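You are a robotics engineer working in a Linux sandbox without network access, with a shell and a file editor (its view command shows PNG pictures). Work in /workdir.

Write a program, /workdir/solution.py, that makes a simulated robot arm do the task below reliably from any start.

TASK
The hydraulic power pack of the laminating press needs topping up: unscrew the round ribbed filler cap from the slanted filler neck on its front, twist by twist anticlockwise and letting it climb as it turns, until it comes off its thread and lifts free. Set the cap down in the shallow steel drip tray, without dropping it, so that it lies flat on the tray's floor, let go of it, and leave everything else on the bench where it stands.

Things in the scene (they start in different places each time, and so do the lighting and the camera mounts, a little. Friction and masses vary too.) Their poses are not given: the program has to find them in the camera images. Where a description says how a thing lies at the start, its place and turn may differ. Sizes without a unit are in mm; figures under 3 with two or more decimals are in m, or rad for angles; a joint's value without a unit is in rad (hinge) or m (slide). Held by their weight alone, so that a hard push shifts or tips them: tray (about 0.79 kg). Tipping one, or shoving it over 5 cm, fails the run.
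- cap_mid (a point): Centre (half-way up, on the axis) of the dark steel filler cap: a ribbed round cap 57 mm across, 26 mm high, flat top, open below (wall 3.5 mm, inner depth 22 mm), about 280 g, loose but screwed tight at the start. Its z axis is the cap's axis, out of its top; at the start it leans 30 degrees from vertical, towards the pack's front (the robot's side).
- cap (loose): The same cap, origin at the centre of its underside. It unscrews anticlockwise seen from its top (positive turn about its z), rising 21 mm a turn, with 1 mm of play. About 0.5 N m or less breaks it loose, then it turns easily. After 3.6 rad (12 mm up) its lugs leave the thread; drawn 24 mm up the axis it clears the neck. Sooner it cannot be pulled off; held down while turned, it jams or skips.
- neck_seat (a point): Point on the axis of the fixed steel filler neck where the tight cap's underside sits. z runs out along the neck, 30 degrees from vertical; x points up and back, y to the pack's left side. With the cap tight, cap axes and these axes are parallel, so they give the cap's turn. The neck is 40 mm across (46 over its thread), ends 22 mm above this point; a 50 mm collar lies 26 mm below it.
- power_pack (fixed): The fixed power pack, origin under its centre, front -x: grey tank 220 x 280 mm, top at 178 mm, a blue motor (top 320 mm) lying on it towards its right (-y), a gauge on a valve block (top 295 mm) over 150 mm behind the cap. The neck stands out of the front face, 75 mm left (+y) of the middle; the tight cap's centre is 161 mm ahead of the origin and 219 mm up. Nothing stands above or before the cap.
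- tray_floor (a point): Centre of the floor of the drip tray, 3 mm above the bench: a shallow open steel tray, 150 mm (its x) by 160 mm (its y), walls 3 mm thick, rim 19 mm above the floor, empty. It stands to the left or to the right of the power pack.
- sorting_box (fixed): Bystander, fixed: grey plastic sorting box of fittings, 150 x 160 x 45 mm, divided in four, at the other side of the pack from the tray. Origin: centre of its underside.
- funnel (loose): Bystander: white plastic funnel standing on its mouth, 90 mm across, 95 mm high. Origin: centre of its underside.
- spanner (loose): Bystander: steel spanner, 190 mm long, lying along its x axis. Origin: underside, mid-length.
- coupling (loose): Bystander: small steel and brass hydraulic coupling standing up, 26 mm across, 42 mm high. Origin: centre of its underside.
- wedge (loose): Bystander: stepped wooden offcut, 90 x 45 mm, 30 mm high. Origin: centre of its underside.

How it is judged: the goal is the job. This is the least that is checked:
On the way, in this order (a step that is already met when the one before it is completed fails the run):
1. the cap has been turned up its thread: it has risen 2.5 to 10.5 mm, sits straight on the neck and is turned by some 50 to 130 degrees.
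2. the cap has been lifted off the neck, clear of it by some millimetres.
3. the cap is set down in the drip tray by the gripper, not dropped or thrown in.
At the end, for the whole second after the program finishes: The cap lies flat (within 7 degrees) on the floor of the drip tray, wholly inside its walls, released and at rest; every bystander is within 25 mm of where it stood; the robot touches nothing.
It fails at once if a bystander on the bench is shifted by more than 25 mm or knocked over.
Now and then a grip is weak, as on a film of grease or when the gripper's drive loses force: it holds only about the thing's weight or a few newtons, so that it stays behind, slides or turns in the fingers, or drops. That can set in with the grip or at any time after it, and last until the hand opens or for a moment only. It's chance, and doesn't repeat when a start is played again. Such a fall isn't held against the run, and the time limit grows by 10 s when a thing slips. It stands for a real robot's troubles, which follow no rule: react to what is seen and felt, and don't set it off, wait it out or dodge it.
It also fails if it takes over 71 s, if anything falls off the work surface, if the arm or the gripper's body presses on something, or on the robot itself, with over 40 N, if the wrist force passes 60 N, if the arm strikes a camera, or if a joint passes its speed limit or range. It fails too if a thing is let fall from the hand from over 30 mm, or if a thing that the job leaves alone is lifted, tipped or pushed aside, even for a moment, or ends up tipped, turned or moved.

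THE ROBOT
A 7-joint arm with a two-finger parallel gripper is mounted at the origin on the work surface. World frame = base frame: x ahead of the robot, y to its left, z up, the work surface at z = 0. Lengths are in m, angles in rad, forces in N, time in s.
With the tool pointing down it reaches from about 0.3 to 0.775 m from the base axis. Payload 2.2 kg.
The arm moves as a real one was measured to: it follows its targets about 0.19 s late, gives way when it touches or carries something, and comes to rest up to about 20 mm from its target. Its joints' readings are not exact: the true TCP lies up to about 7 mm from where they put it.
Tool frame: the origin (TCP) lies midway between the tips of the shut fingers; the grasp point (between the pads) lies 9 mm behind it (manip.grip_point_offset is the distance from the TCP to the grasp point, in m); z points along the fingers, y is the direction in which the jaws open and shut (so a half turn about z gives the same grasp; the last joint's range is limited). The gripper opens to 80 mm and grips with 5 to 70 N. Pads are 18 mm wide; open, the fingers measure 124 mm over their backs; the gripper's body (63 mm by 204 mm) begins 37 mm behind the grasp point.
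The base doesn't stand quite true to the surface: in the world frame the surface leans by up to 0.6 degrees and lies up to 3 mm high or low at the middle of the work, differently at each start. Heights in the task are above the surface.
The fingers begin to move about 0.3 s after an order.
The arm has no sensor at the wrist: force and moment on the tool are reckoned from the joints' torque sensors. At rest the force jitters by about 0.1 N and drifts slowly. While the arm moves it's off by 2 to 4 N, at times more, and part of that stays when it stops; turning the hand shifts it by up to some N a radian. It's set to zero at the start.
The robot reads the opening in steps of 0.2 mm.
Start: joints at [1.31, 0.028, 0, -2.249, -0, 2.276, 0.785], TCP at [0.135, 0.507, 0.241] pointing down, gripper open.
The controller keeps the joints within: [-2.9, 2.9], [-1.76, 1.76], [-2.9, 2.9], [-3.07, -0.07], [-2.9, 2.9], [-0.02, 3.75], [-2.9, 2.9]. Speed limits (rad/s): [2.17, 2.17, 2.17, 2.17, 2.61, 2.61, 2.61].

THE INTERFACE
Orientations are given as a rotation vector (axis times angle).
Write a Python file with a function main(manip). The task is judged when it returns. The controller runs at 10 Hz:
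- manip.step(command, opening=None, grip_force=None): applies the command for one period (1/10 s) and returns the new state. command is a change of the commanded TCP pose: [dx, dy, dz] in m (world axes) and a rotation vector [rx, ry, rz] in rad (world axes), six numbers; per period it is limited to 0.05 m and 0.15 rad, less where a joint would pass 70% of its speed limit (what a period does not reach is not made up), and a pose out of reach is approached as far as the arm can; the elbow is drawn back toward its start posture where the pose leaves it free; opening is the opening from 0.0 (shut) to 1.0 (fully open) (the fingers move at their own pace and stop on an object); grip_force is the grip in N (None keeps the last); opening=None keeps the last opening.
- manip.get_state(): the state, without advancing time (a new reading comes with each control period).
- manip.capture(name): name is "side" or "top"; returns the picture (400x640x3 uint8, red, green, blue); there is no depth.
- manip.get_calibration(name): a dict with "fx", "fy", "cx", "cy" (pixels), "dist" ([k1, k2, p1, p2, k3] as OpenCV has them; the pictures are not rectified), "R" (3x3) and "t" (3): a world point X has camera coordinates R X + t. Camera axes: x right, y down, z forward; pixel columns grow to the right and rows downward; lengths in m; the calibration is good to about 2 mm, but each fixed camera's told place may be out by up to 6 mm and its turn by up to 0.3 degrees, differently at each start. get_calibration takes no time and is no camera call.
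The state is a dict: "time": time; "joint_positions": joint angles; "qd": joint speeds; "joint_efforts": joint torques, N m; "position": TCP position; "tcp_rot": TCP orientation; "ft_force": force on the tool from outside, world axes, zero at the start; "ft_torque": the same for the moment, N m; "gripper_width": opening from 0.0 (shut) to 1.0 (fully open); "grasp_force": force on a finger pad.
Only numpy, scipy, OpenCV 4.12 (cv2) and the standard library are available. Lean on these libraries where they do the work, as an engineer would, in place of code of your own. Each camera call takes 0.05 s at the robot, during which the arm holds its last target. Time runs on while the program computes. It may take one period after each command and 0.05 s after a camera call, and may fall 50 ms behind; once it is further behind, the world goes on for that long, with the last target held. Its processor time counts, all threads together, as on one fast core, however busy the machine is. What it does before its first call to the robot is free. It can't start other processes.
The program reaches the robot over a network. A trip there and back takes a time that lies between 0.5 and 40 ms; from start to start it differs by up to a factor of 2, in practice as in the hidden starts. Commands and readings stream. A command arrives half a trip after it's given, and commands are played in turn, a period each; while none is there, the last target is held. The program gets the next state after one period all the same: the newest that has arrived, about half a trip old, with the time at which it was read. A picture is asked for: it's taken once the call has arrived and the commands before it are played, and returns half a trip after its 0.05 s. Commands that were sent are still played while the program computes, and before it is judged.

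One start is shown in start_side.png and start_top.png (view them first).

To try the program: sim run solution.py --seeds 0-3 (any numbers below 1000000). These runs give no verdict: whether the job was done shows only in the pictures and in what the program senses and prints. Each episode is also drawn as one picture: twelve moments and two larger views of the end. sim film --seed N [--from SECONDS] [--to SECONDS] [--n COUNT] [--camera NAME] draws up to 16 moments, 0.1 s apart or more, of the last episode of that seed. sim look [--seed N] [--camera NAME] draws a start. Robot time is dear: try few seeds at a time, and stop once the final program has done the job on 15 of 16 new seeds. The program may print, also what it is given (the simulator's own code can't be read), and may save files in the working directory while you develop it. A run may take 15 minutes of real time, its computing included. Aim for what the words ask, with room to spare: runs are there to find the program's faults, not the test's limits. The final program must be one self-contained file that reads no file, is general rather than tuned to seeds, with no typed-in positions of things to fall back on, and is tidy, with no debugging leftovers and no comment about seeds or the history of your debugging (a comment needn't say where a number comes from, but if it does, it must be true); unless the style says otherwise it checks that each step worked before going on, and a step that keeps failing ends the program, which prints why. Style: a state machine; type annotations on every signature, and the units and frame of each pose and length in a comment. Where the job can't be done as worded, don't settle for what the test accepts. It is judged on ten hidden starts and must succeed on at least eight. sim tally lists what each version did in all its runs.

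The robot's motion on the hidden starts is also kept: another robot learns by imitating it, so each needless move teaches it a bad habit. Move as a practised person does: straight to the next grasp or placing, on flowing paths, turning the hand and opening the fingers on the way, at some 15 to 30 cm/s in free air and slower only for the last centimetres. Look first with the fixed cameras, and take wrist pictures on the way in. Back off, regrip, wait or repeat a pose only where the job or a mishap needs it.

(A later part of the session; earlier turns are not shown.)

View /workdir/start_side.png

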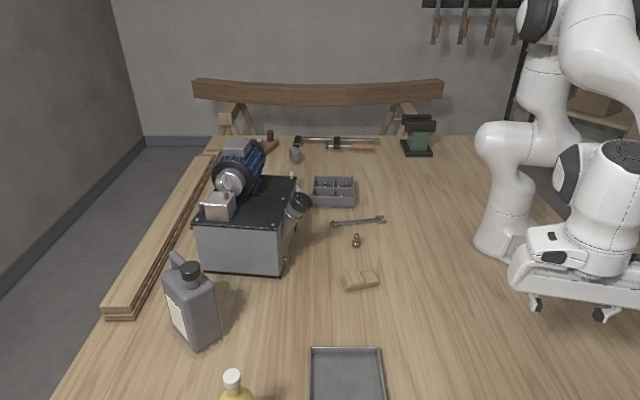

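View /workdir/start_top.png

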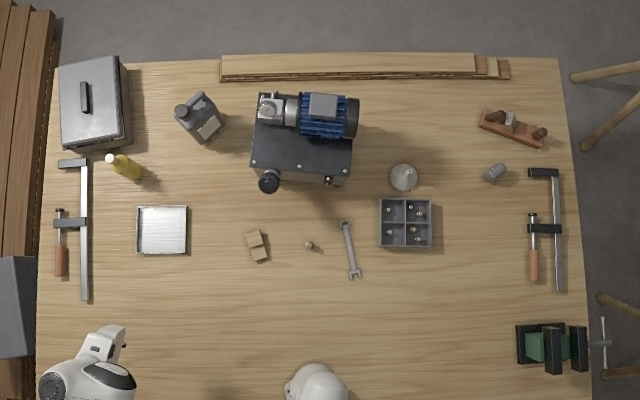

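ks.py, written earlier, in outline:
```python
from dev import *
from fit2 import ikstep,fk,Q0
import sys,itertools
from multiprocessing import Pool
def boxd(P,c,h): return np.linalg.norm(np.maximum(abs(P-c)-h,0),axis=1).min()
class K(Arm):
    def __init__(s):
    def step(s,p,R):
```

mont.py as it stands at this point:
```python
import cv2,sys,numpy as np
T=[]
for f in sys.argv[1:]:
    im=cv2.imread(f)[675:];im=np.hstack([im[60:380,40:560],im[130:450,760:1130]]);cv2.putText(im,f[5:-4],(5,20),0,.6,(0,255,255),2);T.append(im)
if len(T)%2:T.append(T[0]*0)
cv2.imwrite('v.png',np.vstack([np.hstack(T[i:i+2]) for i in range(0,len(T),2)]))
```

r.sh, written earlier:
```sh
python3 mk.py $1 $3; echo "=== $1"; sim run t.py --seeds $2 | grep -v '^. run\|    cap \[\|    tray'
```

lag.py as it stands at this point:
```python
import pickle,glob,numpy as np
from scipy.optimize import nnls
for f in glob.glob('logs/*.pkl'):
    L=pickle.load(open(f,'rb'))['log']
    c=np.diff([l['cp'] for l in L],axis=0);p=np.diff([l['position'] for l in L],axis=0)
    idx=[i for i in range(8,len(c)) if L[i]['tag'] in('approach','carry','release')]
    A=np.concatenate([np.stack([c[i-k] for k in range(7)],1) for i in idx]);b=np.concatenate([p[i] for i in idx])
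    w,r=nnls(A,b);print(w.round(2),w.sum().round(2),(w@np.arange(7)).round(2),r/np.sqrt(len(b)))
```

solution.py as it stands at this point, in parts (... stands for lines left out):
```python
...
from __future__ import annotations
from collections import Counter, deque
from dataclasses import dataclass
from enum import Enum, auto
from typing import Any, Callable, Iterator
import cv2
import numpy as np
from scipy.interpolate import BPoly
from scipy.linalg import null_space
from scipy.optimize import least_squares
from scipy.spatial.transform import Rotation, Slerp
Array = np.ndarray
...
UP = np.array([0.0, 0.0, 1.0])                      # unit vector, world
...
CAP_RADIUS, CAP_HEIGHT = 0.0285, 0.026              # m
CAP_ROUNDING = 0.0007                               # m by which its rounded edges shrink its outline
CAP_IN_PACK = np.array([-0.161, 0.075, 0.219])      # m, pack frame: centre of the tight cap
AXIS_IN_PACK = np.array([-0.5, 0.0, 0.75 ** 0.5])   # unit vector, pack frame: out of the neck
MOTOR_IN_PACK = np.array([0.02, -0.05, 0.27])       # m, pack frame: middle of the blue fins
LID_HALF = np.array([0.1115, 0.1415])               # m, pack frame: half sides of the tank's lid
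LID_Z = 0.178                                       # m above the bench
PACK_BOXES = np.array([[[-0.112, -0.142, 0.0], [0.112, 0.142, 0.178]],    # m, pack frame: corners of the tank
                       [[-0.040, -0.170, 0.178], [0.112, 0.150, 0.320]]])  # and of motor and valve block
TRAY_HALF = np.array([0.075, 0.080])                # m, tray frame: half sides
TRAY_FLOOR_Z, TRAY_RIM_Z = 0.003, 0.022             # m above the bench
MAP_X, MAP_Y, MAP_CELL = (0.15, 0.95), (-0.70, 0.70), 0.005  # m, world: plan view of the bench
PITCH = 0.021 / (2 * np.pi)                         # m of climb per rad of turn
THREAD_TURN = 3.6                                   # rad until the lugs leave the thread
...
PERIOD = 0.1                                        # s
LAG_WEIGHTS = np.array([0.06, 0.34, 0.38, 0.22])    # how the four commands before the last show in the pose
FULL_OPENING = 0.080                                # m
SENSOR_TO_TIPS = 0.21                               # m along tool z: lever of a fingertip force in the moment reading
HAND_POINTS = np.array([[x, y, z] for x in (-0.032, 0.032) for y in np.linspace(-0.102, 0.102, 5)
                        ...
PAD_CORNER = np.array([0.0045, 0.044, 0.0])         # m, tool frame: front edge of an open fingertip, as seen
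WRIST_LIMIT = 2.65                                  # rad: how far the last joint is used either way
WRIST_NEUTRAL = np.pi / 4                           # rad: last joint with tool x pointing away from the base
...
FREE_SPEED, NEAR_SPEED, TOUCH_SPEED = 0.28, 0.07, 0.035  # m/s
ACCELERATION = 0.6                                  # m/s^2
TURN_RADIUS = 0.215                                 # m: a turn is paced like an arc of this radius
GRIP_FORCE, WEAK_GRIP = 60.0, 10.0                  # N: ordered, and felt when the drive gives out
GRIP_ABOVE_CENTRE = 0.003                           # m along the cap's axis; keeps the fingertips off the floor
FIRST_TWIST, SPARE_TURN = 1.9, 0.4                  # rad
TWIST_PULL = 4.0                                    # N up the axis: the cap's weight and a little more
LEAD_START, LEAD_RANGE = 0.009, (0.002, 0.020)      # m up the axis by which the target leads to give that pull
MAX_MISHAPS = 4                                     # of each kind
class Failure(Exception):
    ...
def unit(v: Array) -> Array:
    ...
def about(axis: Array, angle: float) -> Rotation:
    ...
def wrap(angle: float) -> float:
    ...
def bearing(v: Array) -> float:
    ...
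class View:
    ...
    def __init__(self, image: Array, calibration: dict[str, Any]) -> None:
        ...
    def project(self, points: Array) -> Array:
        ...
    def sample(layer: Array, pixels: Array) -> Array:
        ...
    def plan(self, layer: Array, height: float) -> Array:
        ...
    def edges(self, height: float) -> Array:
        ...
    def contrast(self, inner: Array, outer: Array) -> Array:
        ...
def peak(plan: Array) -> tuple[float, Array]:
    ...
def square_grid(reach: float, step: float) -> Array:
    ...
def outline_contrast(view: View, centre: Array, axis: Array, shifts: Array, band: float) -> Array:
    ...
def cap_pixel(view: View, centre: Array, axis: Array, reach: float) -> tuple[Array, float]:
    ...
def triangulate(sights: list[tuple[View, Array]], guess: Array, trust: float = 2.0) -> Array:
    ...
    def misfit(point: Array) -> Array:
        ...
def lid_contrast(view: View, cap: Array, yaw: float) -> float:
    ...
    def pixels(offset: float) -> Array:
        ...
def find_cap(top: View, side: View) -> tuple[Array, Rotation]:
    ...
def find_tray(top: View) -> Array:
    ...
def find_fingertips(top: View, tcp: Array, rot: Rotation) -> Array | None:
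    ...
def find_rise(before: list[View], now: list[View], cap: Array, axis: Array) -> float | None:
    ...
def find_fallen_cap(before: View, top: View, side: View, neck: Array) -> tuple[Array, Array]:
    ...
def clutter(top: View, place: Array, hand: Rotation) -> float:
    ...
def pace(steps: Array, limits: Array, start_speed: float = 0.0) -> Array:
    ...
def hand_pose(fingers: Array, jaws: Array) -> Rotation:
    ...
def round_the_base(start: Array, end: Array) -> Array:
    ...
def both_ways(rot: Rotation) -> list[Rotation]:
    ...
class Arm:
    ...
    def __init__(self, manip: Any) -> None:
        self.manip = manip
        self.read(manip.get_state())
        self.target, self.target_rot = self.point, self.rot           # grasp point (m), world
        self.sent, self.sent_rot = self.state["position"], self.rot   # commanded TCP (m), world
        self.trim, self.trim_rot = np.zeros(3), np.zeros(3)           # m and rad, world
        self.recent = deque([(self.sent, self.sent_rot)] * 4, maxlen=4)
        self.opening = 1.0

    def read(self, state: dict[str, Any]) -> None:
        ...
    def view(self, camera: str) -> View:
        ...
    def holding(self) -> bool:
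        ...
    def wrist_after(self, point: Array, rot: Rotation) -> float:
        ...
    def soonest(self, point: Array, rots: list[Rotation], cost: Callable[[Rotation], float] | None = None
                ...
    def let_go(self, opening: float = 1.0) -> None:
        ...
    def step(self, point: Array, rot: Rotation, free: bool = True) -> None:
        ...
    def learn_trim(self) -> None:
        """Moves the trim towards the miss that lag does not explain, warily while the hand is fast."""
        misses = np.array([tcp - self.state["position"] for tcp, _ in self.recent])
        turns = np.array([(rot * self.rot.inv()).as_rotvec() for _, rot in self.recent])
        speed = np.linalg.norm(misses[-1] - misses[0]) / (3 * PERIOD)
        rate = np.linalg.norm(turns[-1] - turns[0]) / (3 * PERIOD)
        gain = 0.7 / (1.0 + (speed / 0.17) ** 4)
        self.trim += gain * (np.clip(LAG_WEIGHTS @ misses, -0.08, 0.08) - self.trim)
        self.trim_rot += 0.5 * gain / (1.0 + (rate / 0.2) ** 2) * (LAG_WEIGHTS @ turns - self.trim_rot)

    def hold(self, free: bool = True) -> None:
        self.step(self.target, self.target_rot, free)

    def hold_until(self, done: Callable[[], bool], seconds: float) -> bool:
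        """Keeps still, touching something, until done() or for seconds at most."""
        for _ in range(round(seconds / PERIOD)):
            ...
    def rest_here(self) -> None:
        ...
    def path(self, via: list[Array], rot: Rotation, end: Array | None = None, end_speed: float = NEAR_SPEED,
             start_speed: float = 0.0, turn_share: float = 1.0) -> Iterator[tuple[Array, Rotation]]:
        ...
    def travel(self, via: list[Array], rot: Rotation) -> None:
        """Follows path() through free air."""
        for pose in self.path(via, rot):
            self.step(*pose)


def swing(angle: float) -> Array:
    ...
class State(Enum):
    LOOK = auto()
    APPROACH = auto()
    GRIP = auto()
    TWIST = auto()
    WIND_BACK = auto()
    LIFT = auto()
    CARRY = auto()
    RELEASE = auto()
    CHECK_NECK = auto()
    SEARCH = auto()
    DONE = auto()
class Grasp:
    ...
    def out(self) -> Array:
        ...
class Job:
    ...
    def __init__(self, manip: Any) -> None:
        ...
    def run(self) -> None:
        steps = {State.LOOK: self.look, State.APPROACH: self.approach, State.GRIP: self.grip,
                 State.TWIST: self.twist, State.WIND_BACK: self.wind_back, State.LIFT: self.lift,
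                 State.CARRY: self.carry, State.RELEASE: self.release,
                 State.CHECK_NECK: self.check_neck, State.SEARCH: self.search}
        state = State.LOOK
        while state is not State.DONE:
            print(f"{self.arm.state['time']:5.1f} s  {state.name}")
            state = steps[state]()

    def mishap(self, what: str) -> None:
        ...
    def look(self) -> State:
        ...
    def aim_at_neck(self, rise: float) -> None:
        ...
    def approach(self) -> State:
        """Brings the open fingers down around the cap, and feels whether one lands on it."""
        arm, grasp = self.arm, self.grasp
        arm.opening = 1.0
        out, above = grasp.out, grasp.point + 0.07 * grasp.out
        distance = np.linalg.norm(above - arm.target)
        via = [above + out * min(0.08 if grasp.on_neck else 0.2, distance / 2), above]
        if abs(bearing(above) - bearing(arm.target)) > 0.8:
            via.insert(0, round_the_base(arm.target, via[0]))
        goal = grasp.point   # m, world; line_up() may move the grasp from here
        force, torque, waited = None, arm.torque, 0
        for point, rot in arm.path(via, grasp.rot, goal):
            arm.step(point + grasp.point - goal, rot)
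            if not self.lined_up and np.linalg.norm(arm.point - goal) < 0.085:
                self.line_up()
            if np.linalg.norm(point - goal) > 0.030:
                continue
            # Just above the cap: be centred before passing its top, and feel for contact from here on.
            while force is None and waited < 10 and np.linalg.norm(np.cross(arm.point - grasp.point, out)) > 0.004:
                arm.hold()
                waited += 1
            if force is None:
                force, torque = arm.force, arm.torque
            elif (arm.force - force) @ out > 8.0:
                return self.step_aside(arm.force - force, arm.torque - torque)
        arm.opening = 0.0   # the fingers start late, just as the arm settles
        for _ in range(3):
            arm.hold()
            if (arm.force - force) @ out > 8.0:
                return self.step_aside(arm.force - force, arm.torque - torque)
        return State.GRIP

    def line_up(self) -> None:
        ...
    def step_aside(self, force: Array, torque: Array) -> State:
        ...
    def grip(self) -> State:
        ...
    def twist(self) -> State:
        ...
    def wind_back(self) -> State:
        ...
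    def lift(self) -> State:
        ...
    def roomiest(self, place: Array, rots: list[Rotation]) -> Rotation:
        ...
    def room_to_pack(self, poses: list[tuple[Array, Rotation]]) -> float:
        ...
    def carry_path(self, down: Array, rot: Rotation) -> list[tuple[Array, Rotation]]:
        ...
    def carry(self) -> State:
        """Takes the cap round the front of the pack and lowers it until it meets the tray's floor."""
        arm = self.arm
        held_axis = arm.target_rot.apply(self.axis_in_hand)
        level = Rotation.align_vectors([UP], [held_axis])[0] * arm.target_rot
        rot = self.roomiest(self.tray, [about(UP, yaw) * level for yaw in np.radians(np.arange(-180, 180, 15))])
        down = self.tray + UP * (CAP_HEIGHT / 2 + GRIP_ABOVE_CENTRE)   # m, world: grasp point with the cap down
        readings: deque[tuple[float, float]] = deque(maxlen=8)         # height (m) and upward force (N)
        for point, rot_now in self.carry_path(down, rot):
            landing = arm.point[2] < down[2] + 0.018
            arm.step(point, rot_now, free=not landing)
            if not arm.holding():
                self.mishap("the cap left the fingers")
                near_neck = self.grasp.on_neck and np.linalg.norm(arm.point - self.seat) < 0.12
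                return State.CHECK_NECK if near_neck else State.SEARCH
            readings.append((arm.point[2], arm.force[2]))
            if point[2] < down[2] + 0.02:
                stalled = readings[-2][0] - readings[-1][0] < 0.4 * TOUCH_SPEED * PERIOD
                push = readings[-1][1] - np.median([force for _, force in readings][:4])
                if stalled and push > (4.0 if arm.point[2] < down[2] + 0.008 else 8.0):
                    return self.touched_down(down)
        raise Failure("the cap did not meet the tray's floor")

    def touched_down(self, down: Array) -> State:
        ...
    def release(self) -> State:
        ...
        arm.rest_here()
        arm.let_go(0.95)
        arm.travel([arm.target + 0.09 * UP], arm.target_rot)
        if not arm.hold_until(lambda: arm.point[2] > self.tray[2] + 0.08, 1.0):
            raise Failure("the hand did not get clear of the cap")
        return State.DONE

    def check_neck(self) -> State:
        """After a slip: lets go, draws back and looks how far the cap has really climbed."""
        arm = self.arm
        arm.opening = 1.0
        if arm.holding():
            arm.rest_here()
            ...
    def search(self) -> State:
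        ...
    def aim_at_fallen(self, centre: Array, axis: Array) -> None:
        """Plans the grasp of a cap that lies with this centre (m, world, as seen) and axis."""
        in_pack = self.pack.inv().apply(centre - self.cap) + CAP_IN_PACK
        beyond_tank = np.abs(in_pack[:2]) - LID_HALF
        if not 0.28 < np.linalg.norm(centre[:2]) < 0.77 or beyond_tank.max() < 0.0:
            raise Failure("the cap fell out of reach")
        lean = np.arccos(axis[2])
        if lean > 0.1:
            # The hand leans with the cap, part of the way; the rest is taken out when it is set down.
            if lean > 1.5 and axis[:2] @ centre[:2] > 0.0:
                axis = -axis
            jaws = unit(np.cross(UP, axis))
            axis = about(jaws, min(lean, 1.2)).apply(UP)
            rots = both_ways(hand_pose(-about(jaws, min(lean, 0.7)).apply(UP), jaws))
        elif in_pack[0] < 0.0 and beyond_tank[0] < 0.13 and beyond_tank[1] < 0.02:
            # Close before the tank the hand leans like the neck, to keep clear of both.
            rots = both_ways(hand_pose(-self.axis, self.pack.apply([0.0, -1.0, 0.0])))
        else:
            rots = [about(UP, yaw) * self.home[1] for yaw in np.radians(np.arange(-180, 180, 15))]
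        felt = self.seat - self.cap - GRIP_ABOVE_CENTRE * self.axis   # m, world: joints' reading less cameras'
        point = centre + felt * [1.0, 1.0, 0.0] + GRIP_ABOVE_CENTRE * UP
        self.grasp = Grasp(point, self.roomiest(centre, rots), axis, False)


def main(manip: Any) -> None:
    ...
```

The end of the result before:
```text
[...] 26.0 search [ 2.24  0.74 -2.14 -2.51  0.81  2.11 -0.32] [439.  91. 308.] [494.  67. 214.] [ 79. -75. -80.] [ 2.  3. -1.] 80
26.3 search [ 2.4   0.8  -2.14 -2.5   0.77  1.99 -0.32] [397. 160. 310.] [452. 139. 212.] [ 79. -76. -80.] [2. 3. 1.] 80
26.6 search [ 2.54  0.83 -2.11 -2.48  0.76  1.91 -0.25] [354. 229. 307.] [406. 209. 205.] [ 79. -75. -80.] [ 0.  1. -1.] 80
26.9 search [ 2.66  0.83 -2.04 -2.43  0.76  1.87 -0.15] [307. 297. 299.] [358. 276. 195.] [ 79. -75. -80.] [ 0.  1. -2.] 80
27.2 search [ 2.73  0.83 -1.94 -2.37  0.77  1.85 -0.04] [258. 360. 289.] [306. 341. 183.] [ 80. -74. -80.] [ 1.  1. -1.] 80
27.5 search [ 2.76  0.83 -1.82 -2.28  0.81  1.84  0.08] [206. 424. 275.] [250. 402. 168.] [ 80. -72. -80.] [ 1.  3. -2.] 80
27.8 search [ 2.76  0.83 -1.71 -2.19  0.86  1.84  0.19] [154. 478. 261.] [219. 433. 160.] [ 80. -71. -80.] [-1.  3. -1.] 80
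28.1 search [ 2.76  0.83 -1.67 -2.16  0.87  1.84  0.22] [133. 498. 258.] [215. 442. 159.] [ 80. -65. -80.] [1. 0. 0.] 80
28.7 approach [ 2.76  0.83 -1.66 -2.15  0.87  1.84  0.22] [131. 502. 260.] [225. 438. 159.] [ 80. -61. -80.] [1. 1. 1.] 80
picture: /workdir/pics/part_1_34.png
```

```bash
cd /workdir; python3 - <<'E'
s=open('dev.py').read()
def rep(a,b):
    global s
    assert s.count(a)==1,a
    s=s.replace(a,b)
rep('''            # Close before the tank the hand leans like the neck, to keep clear of both.
            rots = both_ways(hand_pose(-self.axis, self.pack.apply([0.0, -1.0, 0.0])))
''','''            # Close before the tank the hand leans away from it a little, to keep clear of tank and neck.
            jaws = self.pack.apply([0.0, -1.0, 0.0])
            rots = both_ways(hand_pose(-about(jaws, min(4.5 * (0.13 - beyond_tank[0]), 0.27)).apply(UP), jaws))
''')
rep('''        self.opening = 1.0

    def read''','''        self.astray = 0.0                                             # m: miss beyond lag and trim
        self.opening = 1.0

    def read''')
rep('''        gain = 0.7 /''','''        self.astray = float(np.linalg.norm(LAG_WEIGHTS @ misses - self.trim))
        gain = 0.7 /''')
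rep('''    def hold(self''','''    def follow(self, point: Array, rot: Rotation) -> None:
        """A step (m, world) through free air; waits for an arm that a joint's limits have held back."""
        self.step(point, rot)
        if self.astray > 0.035:
            for _ in range(20):
                self.hold()
                if self.astray < 0.008:
                    return
            raise Failure("the arm cannot follow its path")

    def hold(self''')
rep("            self.step(*pose)","            self.follow(*pose)")
rep("arm.step(point + grasp.point - goal, rot)","arm.follow(point + grasp.point - goal, rot)")
rep('''            landing = arm.point[2] < down[2] + 0.018
            arm.step(point, rot_now, free=not landing)
''','''            if arm.point[2] > down[2] + 0.018:
                arm.follow(point, rot_now)
            else:
                arm.step(point, rot_now, free=False)
''')
open('dev.py','w').write(s)
E
cat > ks2.py <<'E'
from ks import *
import pickle,glob
np.set_printoptions(precision=2,suppress=True,linewidth=200)
m=[]
for f in glob.glob('logs/*.pkl'):
    L=pickle.load(open(f,'rb'))['log']
    m.append(max(np.linalg.norm(LAG_WEIGHTS@np.array([L[j]['cp'] for j in range(i-4,i)])-L[i]['position']-L[i]['trim']) for i in range(4,len(L)) if L[i]['tag'] in('approach','carry','search','release','check_neck')))
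print('astray',np.sort(m)*1e3)
d=pickle.load(open('data/s3299.pkl','rb'));top=View(d['top'],d['top_cal'])
for cx,pos in [(.47,(.47,-.05)),(.47,(.49,.1)),(.43,(.42,-.03)),(.43,(.44,-.12)),(.56,(.55,0)),(.5,(.173,-.088)),(.5,(.22,0)),(.5,(.27,.1)),(.5,(.31,-.1)),(.5,(.335,0)),(.5,(.3,-.4))]:
  for tray in([.45,-.45],[.42,.4]):
    k=K();cap=np.array([cx,.05,.219]);pack=about(UP,0.);k.pack=pack;k.o=cap-CAP_IN_PACK
    J=Job.__new__(Job);J.arm=k;J.pack=pack;J.cap=cap;J.axis=AXIS_IN_PACK;J.seat=cap;J.top=top;J.home=(k.target,k.target_rot)
    J.aim_at_fallen(np.r_[pos,.013],UP);G=J.grasp;above=G.point+.07*G.out;via=[above+G.out*.2,above]
    if abs(bearing(above)-bearing(k.target))>.8: via.insert(0,round_the_base(k.target,via[0]))
    for p in k.path(via,G.rot,G.point): k.step(*p)
    A=np.max(k.rec,0);q=k.q.copy();k.rec=[]
    for i in range(10+5): k.step(k.target+UP*.008*(i>9),k.target_rot)
    down=np.r_[tray,.016];rot=k.soonest(down,[about(UP,w)*k.target_rot for w in np.radians(np.arange(-180,180,15))])
    for p in J.carry_path(down,rot)[:-9]: k.step(*p)
    print(pos,G.out,A[:6],np.max(k.rec,0)[:6])
E
OMP_NUM_THREADS=1 python3 ks2.py
```

```text
astray [ 13.88  13.9   14.19  14.22  14.42  14.84  14.87  14.96  15.32  15.55  15.86  16.07  16.08  16.91  17.08  17.65  17.7   17.89  18.74  19.28  19.39  19.58  20.11  20.77  22.19 185.07]
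(0.47, -0.05) [-0.27 -0.    0.96] [ 1.95  0.56  2.82  0.44  0.78 -0.01] [ 0.78  0.68  2.69  0.05  0.7  -0.01]
(0.47, -0.05) [-0.27 -0.    0.96] [ 1.95  0.56  2.82  0.44  0.78 -0.01] [ 1.5   0.82  2.75  0.15  1.98 -0.01]
(0.49, 0.1) [-0.27 -0.    0.96] [ 0.44  0.32  2.71  0.29  1.17 -0.  ] [ 0.37  0.5   2.7   0.09  1.08 -0.  ]
(0.49, 0.1) [-0.27 -0.    0.96] [ 0.44  0.32  2.71  0.29  1.17 -0.  ] [ 0.48  0.42  2.62  0.01  1.98 -0.  ]
(0.42, -0.03) [-0.27 -0.    0.96] [ 4.01  0.55  2.95  0.53  0.92 -0.02] [ 2.67  1.13  2.85  0.2   0.9  -0.02]
(0.42, -0.03) [-0.27 -0.    0.96] [ 4.01  0.55  2.95  0.53  0.92 -0.02] [ 4.98  1.02  2.86  0.26  1.86 -0.02]
(0.44, -0.12) [-0.27 -0.    0.96] [ 3.15  0.84  2.88  0.53  0.9  -0.  ] [ 1.07  0.77  2.7   0.05  0.91 -0.  ]
(0.44, -0.12) [-0.27 -0.    0.96] [ 3.15  0.84  2.88  0.53  0.9  -0.  ] [ 1.92  0.69  2.84  0.22  2.17 -0.  ]
(0.55, 0) [-0.27 -0.    0.96] [ 0.58  0.45  2.64  0.29  0.78 -0.02] [ 0.33  0.34  2.51 -0.06  0.6  -0.02]
(0.55, 0) [-0.27 -0.    0.96] [ 0.58  0.45  2.64  0.29  0.78 -0.02] [ 0.5   0.43  2.55 -0.01  1.99 -0.02]
(0.173, -0.088) [ 0.5  -0.26  0.83] [ 0.28  0.62  2.89  0.38  0.82 -0.17] [ 0.55  0.37  2.93  0.06  0.8  -0.13]
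(0.173, -0.088) [ 0.5  -0.26  0.83] [ 0.28  0.62  2.89  0.38  0.82 -0.17] [ 0.34  0.37  2.93  0.17  1.42 -0.14]
(0.22, 0) [ 0.51 -0.    0.86] [ 0.26  0.48  2.86  0.26  0.81 -0.16] [ 0.41  0.39  2.89  0.08  0.78 -0.11]
(0.22, 0) [ 0.51 -0.    0.86] [ 0.26  0.48  2.86  0.26  0.81 -0.16] [ 0.34  0.29  2.89  0.09  1.29 -0.13]
(0.27, 0.1) [0.22 0.08 0.97] [ 0.32  0.35  2.87  0.33  0.86 -0.17] [ 0.34  0.51  2.9   0.28  0.79 -0.13]
(0.27, 0.1) [0.22 0.08 0.97] [ 0.32  0.35  2.87  0.33  0.86 -0.17] [ 0.37  0.21  2.9   0.16  1.1  -0.14]
(0.31, -0.1) [ 0.06 -0.02  1.  ] [ 0.46  0.54  2.89  0.57  0.96 -0.17] [ 0.41  0.49  2.9   0.19  0.84 -0.12]
(0.31, -0.1) [ 0.06 -0.02  1.  ] [ 0.46  0.54  2.89  0.57  0.96 -0.17] [ 0.42  0.41  2.91  0.32  1.85 -0.14]
(0.335, 0) [0. 0. 1.] [ 0.74  0.68  2.92  0.53  1.05 -0.11] [ 0.75  0.75  2.91  0.28  1.59 -0.08]
(0.335, 0) [0. 0. 1.] [ 0.74  0.68  2.92  0.53  1.05 -0.11] [ 0.76  0.56  2.92  0.28  1.04 -0.09]
(0.3, -0.4) [ 0. -0.  1.] [ 0.46  0.76  2.81  0.62  0.78 -0.17] [ 0.41  0.38  2.38 -0.2   0.4  -0.19]
(0.3, -0.4) [ 0. -0.  1.] [ 0.46  0.76  2.81  0.62  0.78 -0.17] [ 0.37  0.4   2.83  0.36  2.   -0.14]
```

```bash
cd /workdir; python3 - <<'E'
s=open('dev.py').read()
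def rep(a,b):
    global s
    assert s.count(a)==1,a
    s=s.replace(a,b)
rep('''            # Close before the tank the hand leans away from it a little, to keep clear of tank and neck.
            jaws = self.pack.apply([0.0, -1.0, 0.0])
            rots = both_ways(hand_pose(-about(jaws, min(4.5 * (0.13 - beyond_tank[0]), 0.27)).apply(UP), jaws))
''','''            # Close before the tank the jaws run along it, and the hand leans no more than tank or neck ask.
            needed = 0.13 if abs(in_pack[1] - CAP_IN_PACK[1]) < 0.085 else 0.065   # m from the tank
            jaws = self.pack.apply([0.0, -1.0, 0.0])
            tilt = np.clip(4.5 * (needed - beyond_tank[0]), 0.0, 0.27)
            rots = both_ways(hand_pose(-about(jaws, tilt).apply(UP), jaws))
''')
open('dev.py','w').write(s)
E
OMP_NUM_THREADS=1 python3 ks2.py | sed -n 2,11p; for a in "tank 34" "base 36"; do sh r.sh $a | grep -v 'printed\|LOOK\|WIND\|seat\|aim\|tips\|TWIST'; done; python3 mont.py $(ls -t pics/film_*|head -2); sim tally | tail -3
```

View /workdir/v.png

```text
(0.47, -0.05) [-0.07 -0.    1.  ] [ 0.42  0.51  2.63  0.33  0.78 -0.02] [ 0.31  0.43  2.54 -0.03  0.53 -0.02]
(0.47, -0.05) [-0.07 -0.    1.  ] [ 0.42  0.51  2.63  0.33  0.78 -0.02] [ 0.34  0.31  2.58  0.06  1.69 -0.02]
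(0.49, 0.1) [-0.27 -0.    0.96] [ 0.44  0.32  2.71  0.29  1.17 -0.  ] [ 0.37  0.5   2.7   0.09  1.08 -0.  ]
(0.49, 0.1) [-0.27 -0.    0.96] [ 0.44  0.32  2.71  0.29  1.17 -0.  ] [ 0.48  0.42  2.62  0.01  1.98 -0.  ]
(0.42, -0.03) [-0.27 -0.    0.96] [ 4.01  0.55  2.95  0.53  0.92 -0.02] [ 2.67  1.13  2.85  0.2   0.9  -0.02]
(0.42, -0.03) [-0.27 -0.    0.96] [ 4.01  0.55  2.95  0.53  0.92 -0.02] [ 4.98  1.02  2.86  0.26  1.86 -0.02]
(0.44, -0.12) [-0.11 -0.    0.99] [ 0.74  0.6   2.74  0.44  0.78 -0.01] [ 0.39  0.47  2.61 -0.01  0.35 -0.01]
(0.44, -0.12) [-0.11 -0.    0.99] [ 0.74  0.6   2.74  0.44  0.78 -0.01] [ 0.51  0.4   2.71  0.16  1.8  -0.01]
(0.55, 0) [-0.27 -0.    0.96] [ 0.58  0.45  2.64  0.29  0.78 -0.02] [ 0.33  0.34  2.51 -0.06  0.6  -0.02]
(0.55, 0) [-0.27 -0.    0.96] [ 0.58  0.45  2.64  0.29  0.78 -0.02] [ 0.5   0.43  2.55 -0.01  1.99 -0.02]
=== tank
seed 34: ran (30.34 s, 0.34 s of it while the program computed)
  peaks (forces smoothed over 0.04 s; joint_speed as a share of its limit): {'wrist_N': 15.28, 'joint_speed': 0.47}
      0.0 s  APPROACH
      4.0 s  GRIP
      9.0 s  GRIP
     11.4 s  LIFT
     12.0 s  CARRY
     14.4 s  mishap: the cap left the fingers
       down [ 0.1  0.2 34.5] q7 0.49 tilt 0.5
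     14.4 s  CHECK_NECK
    rise [[ 0.21  0.19  0.18  0.18  0.17  0.17  0.16  0.16  0.16  0.15  0.15  0.15
       0.14  0.14  0.13]
     [ 0.2   0.14  0.07  0.02 -0.02 -0.02 -0.01  0.    0.02  0.02  0.02  0.01
       0.   -0.    0.02]]
     15.5 s  SEARCH
    fallen [ 0.492 -0.072  0.013] [ 0.492 -0.072  0.013] [0. 0. 1.] [0.6, 0.34] 0.87
     18.3 s  APPROACH
     23.0 s  GRIP
     23.3 s  LIFT
     24.0 s  CARRY
    touched down 4 mm from the tray's centre, -1 mm in height
       down [ 3.9 -1.1 14.7] q7 1.47 tilt 4.5
     27.7 s  RELEASE
    key 30824 [0.472 0.115 0.218] 0.09 [ 0.475 -0.465  0.003]
seed 34 drawn, picture: /workdir/pics/film_58_34.png
=== base
seed 36: ran (28.77 s, 0.29 s of it while the program computed)
  peaks (forces smoothed over 0.04 s; joint_speed as a share of its limit): {'wrist_N': 7.93, 'joint_speed': 0.58}
      0.0 s  APPROACH
      4.3 s  GRIP
      9.3 s  GRIP
     11.7 s  LIFT
     12.2 s  CARRY
     14.3 s  mishap: the cap left the fingers
       down [ 0.5  2.4 20. ] q7 -1.24 tilt 0.6
     14.3 s  SEARCH
    fallen [0.282 0.003 0.013] [0.283 0.005 0.017] [0. 0. 1.] [0.54, 0.72] 0.81
     17.5 s  APPROACH
     21.8 s  GRIP
     22.1 s  LIFT
     22.8 s  CARRY
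    touched down 2 mm from the tray's centre, -1 mm in height
       down [ 1.7  0.5 14.6] q7 1.19 tilt 15.0
     26.1 s  RELEASE
    key 46752 [0.537 0.048 0.219] -0.05 [0.52  0.3   0.003]
seed 36 drawn, picture: /workdir/pics/film_59_36.png
version 24, t.py: 1 runs, on seeds 35; peak wrist force 15 N, highest fall 11 mm, largest shift of a thing to be left alone 0 mm
version 25, t.py: 1 runs, on seeds 34; peak wrist force 15 N, highest fall 147 mm, largest shift of a thing to be left alone 376 mm
version 26, t.py: 1 runs, on seeds 36; peak wrist force 8 N, highest fall 127 mm, largest shift of a thing to be left alone 0 mm
```

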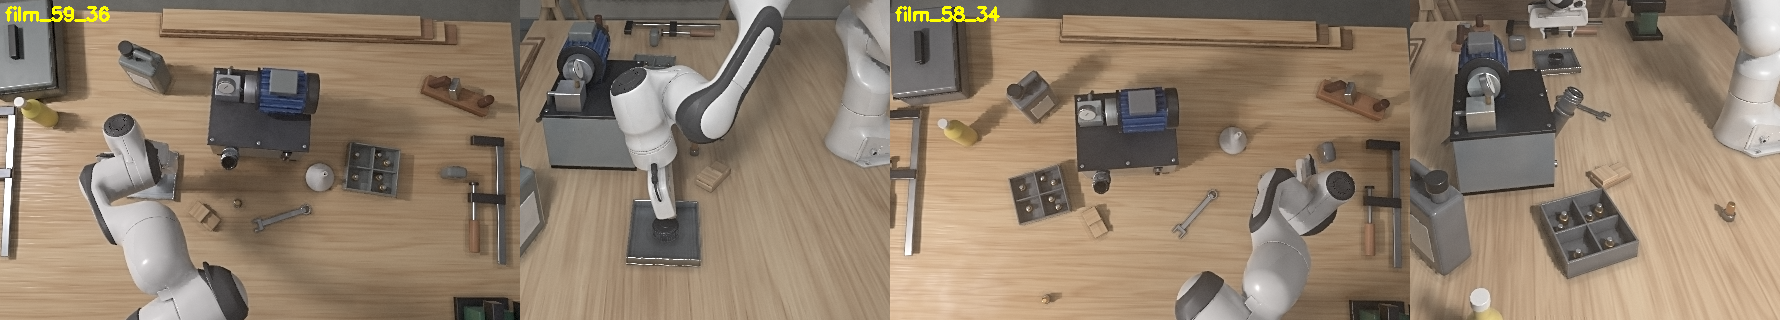

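```bash
cd /workdir; sim film --seed 34 --from 14.0 --to 15.1 --n 12; cp $(ls -t pics/part*|head -1) v2.png; grep -v '# DEBUG' dev.py > solution.py; awk 'length>120' solution.py; grep -n -i 'debug\|seed\|dbg\|y0' solution.py; sim run solution.py --seeds 200-215 | grep -v 'printed\|  LOOK\|APPROACH\|WIND\|LIFT\|GRIP\|TWIST\|CARRY\|RELEASE\|drawn' | sed 's/(forces smoothed.*limit)//'; sim tally | tail -2
```

View /workdir/v2.png

```text
picture: /workdir/pics/part_2_34.png
seed 200: ran (18.31 s, 0.31 s of it while the program computed)
  peaks : {'wrist_N': 8.05, 'joint_speed': 0.5}
    touched down 2 mm from the tray's centre, +1 mm in height
    The cap is set down in the drip tray.
seed 201: ran (17.52 s, 0.2 s of it while the program computed)
  peaks : {'wrist_N': 8.36, 'joint_speed': 0.59}
    touched down 2 mm from the tray's centre, +3 mm in height
    The cap is set down in the drip tray.
seed 202: ran (18.68 s, 0.47 s of it while the program computed)
  peaks : {'wrist_N': 8.52, 'joint_speed': 0.48}
    touched down 3 mm from the tray's centre, +0 mm in height
    The cap is set down in the drip tray.
seed 203: ran (18.17 s, 0.37 s of it while the program computed)
  peaks : {'wrist_N': 16.43, 'joint_speed': 0.47}
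    touched down 2 mm from the tray's centre, +2 mm in height
    The cap is set down in the drip tray.
seed 204: ran (17.28 s, 0.17 s of it while the program computed)
  peaks : {'wrist_N': 9.57, 'joint_speed': 0.51}
    touched down 2 mm from the tray's centre, +1 mm in height
    The cap is set down in the drip tray.
seed 205: ran (17.92 s, 0.33 s of it while the program computed)
  peaks : {'wrist_N': 8.65, 'joint_speed': 0.5}
    touched down 1 mm from the tray's centre, +2 mm in height
    The cap is set down in the drip tray.
seed 206: ran (17.71 s, 0.4 s of it while the program computed)
  peaks : {'wrist_N': 9.37, 'joint_speed': 0.49}
    touched down 2 mm from the tray's centre, +2 mm in height
    The cap is set down in the drip tray.
seed 207: ran (18.09 s, 0.17 s of it while the program computed)
  peaks : {'wrist_N': 10.69, 'joint_speed': 0.49}
    touched down 1 mm from the tray's centre, -1 mm in height
    The cap is set down in the drip tray.
seed 208: ran (18.42 s, 0.32 s of it while the program computed)
  peaks : {'wrist_N': 15.59, 'joint_speed': 0.46}
    touched down 3 mm from the tray's centre, +1 mm in height
    The cap is set down in the drip tray.
seed 209: ran (18.31 s, 0.11 s of it while the program computed)
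  peaks : {'wrist_N': 10.5, 'joint_speed': 0.5}
    touched down 2 mm from the tray's centre, +1 mm in height
    The cap is set down in the drip tray.
seed 210: ran (18.23 s, 0.43 s of it while the program computed)
  peaks : {'wrist_N': 9.17, 'joint_speed': 0.42}
    touched down 4 mm from the tray's centre, +1 mm in height
    The cap is set down in the drip tray.
seed 211: ran (22.98 s, 0.47 s of it while the program computed)
  peaks : {'wrist_N': 11.0, 'joint_speed': 0.63}
      5.8 s  mishap: the cap slipped while it was turned
      5.8 s  CHECK_NECK
    touched down 3 mm from the tray's centre, +2 mm in height
    The cap is set down in the drip tray.
seed 212: ran (18.16 s, 0.15 s of it while the program computed)
  peaks : {'wrist_N': 12.29, 'joint_speed': 0.49}
    touched down 1 mm from the tray's centre, +0 mm in height
    The cap is set down in the drip tray.
seed 213: ran (16.97 s, 0.17 s of it while the program computed)
  peaks : {'wrist_N': 8.6, 'joint_speed': 0.5}
    touched down 2 mm from the tray's centre, +3 mm in height
    The cap is set down in the drip tray.
seed 214: ran (18.62 s, 0.3 s of it while the program computed)
  peaks : {'wrist_N': 14.34, 'joint_speed': 0.59}
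    touched down 2 mm from the tray's centre, +4 mm in height
    The cap is set down in the drip tray.
seed 215: ran (18.22 s, 0.33 s of it while the program computed)
  peaks : {'wrist_N': 11.39, 'joint_speed': 0.4}
    touched down 2 mm from the tray's centre, +2 mm in height
    The cap is set down in the drip tray.
16 run
version 26, t.py: 1 runs, on seeds 36; peak wrist force 8 N, highest fall 127 mm, largest shift of a thing to be left alone 0 mm
version 27, solution.py as it stands: 16 runs, on seeds 200-215; peak wrist force 16 N, highest fall 0 mm, largest shift of a thing to be left alone 0 mm
```

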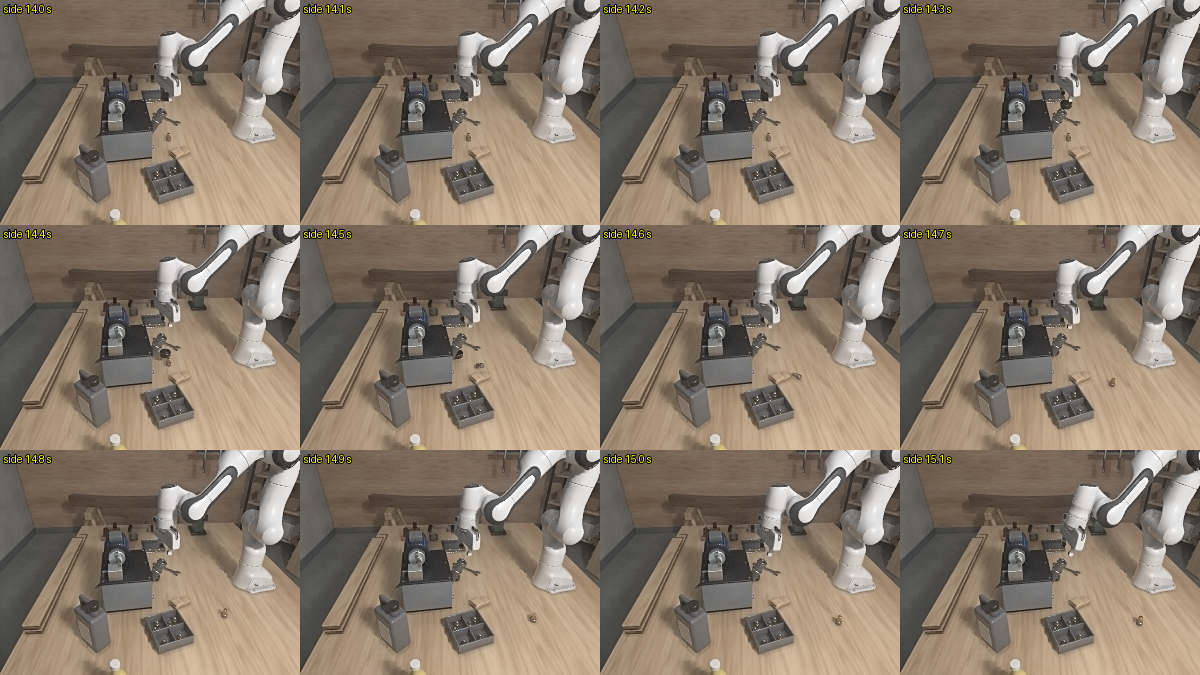

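```bash
cd /workdir; python3 - <<'E'
import cv2,glob,numpy as np
T=[]
for s in range(200,216):
    im=cv2.imread(glob.glob(f'pics/film_*_{s}.png')[0])[675+120:,740:1120].copy();im=cv2.resize(im,None,fx=1.25,fy=1.25,interpolation=cv2.INTER_CUBIC);cv2.putText(im,str(s),(5,20),0,.7,(0,255,255),2);T.append(im)
cv2.imwrite('v.png',np.vstack([np.hstack(T[i:i+4]) for i in range(0,16,4)]))
import ast
t=ast.parse(open('solution.py').read())
print([f.name for f in ast.walk(t) if isinstance(f,ast.FunctionDef) and (f.returns is None or any(a.annotation is None and a.arg!='self' for a in f.args.args))])
E
grep -n 'open(\|pickle' solution.py; wc -l solution.py
```

View /workdir/v.png

```text
[]
862 solution.py
```

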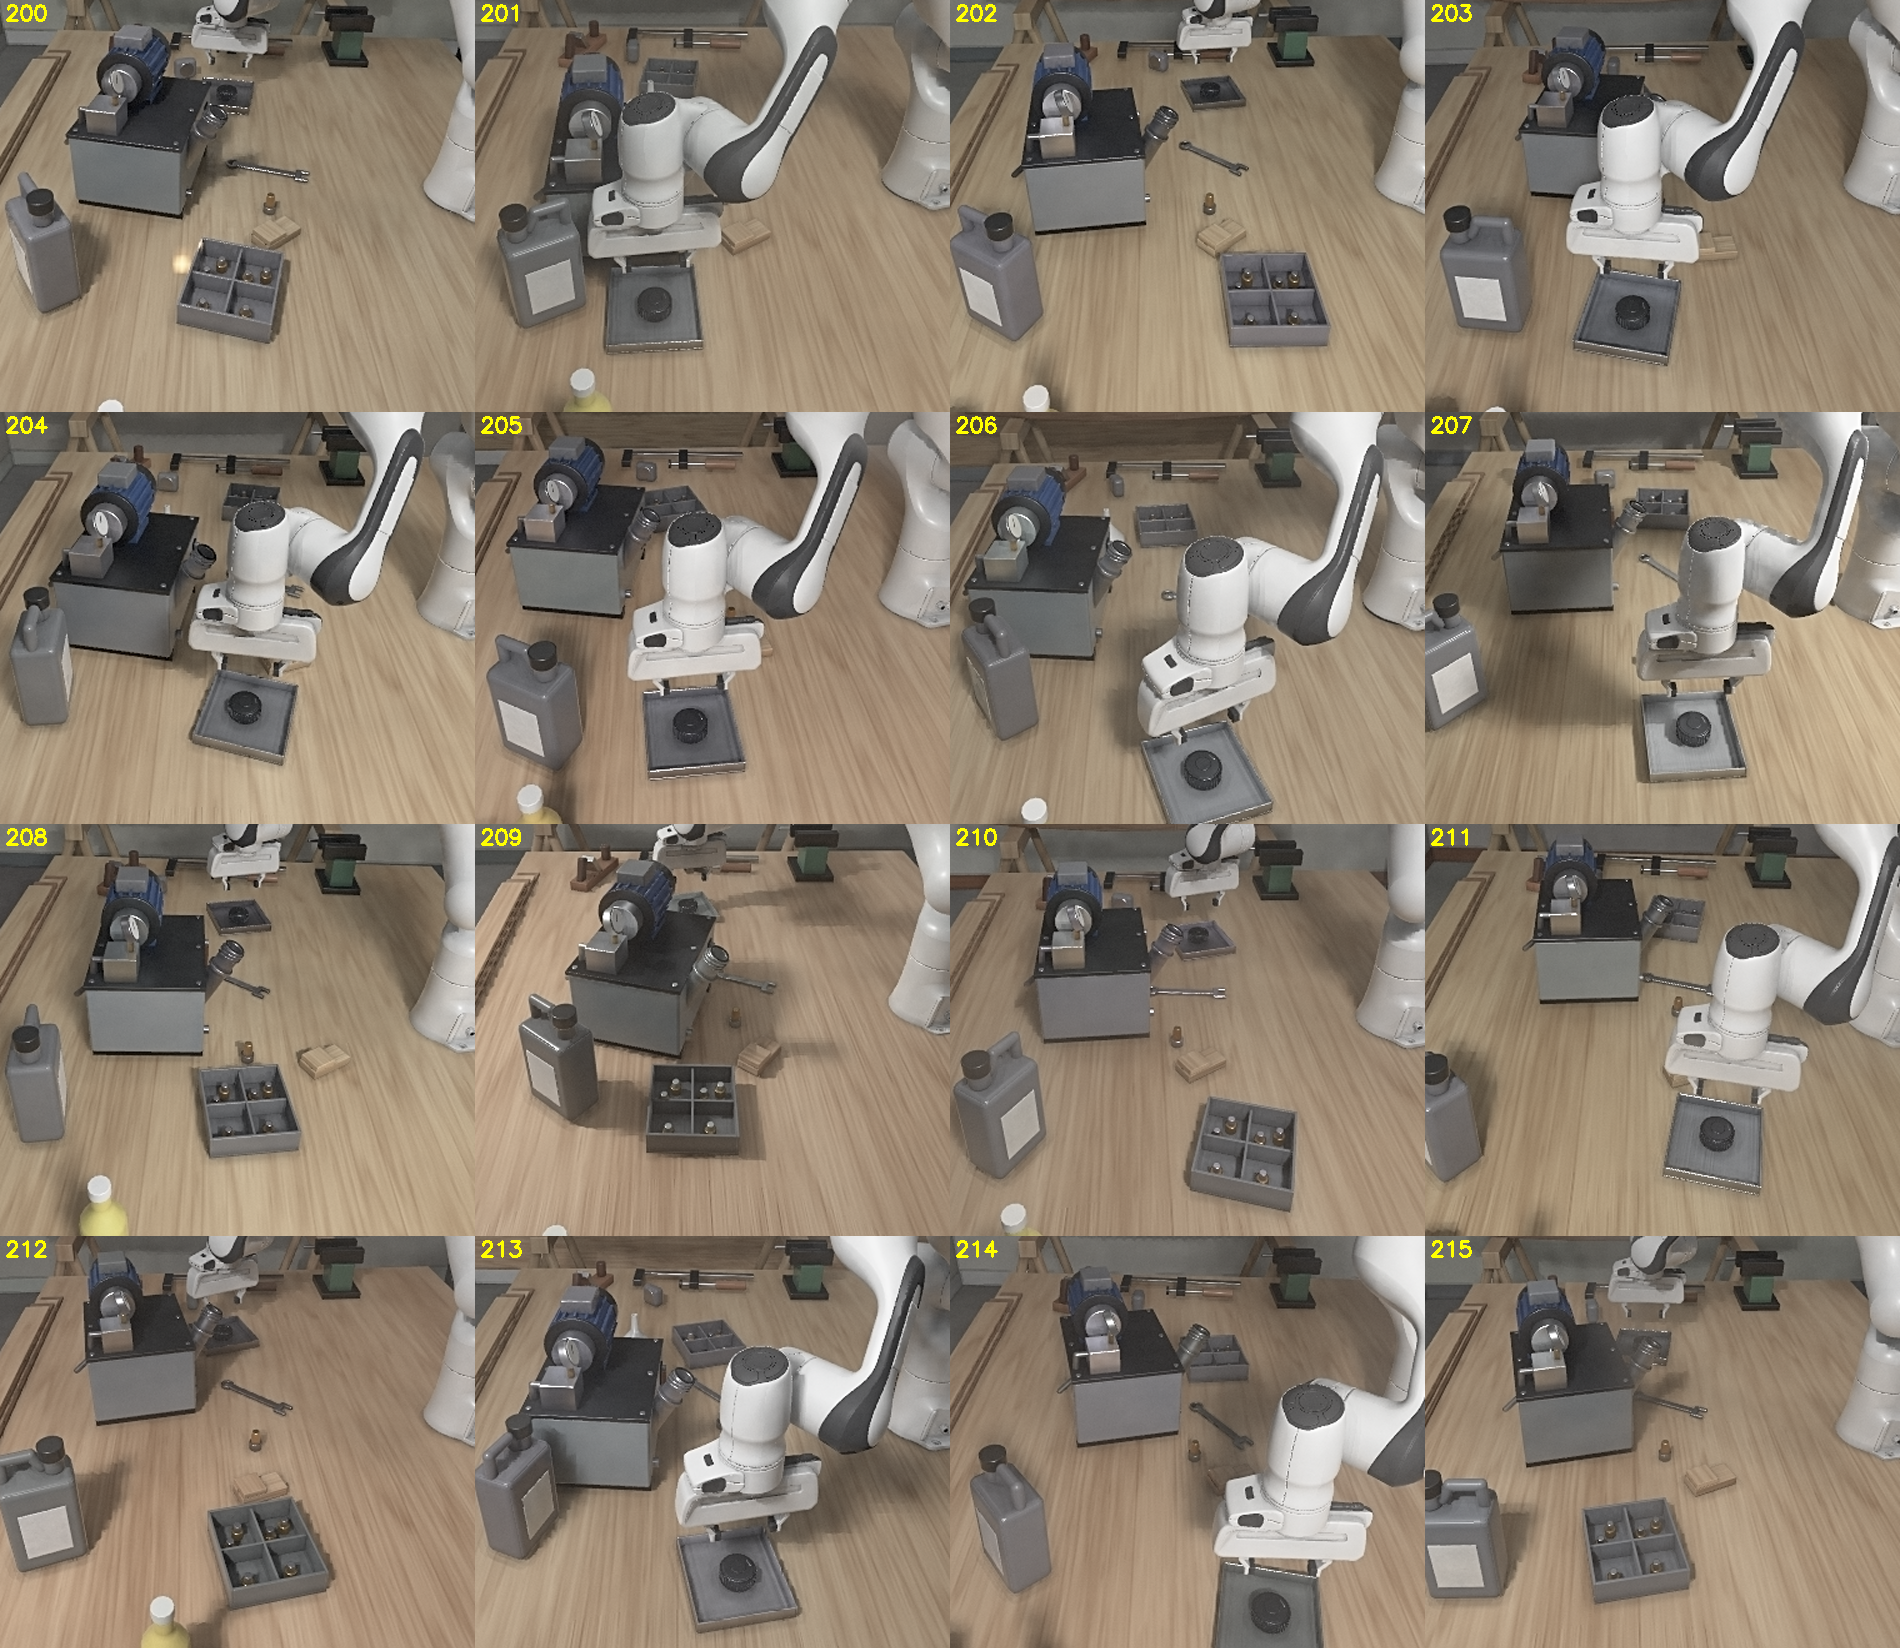

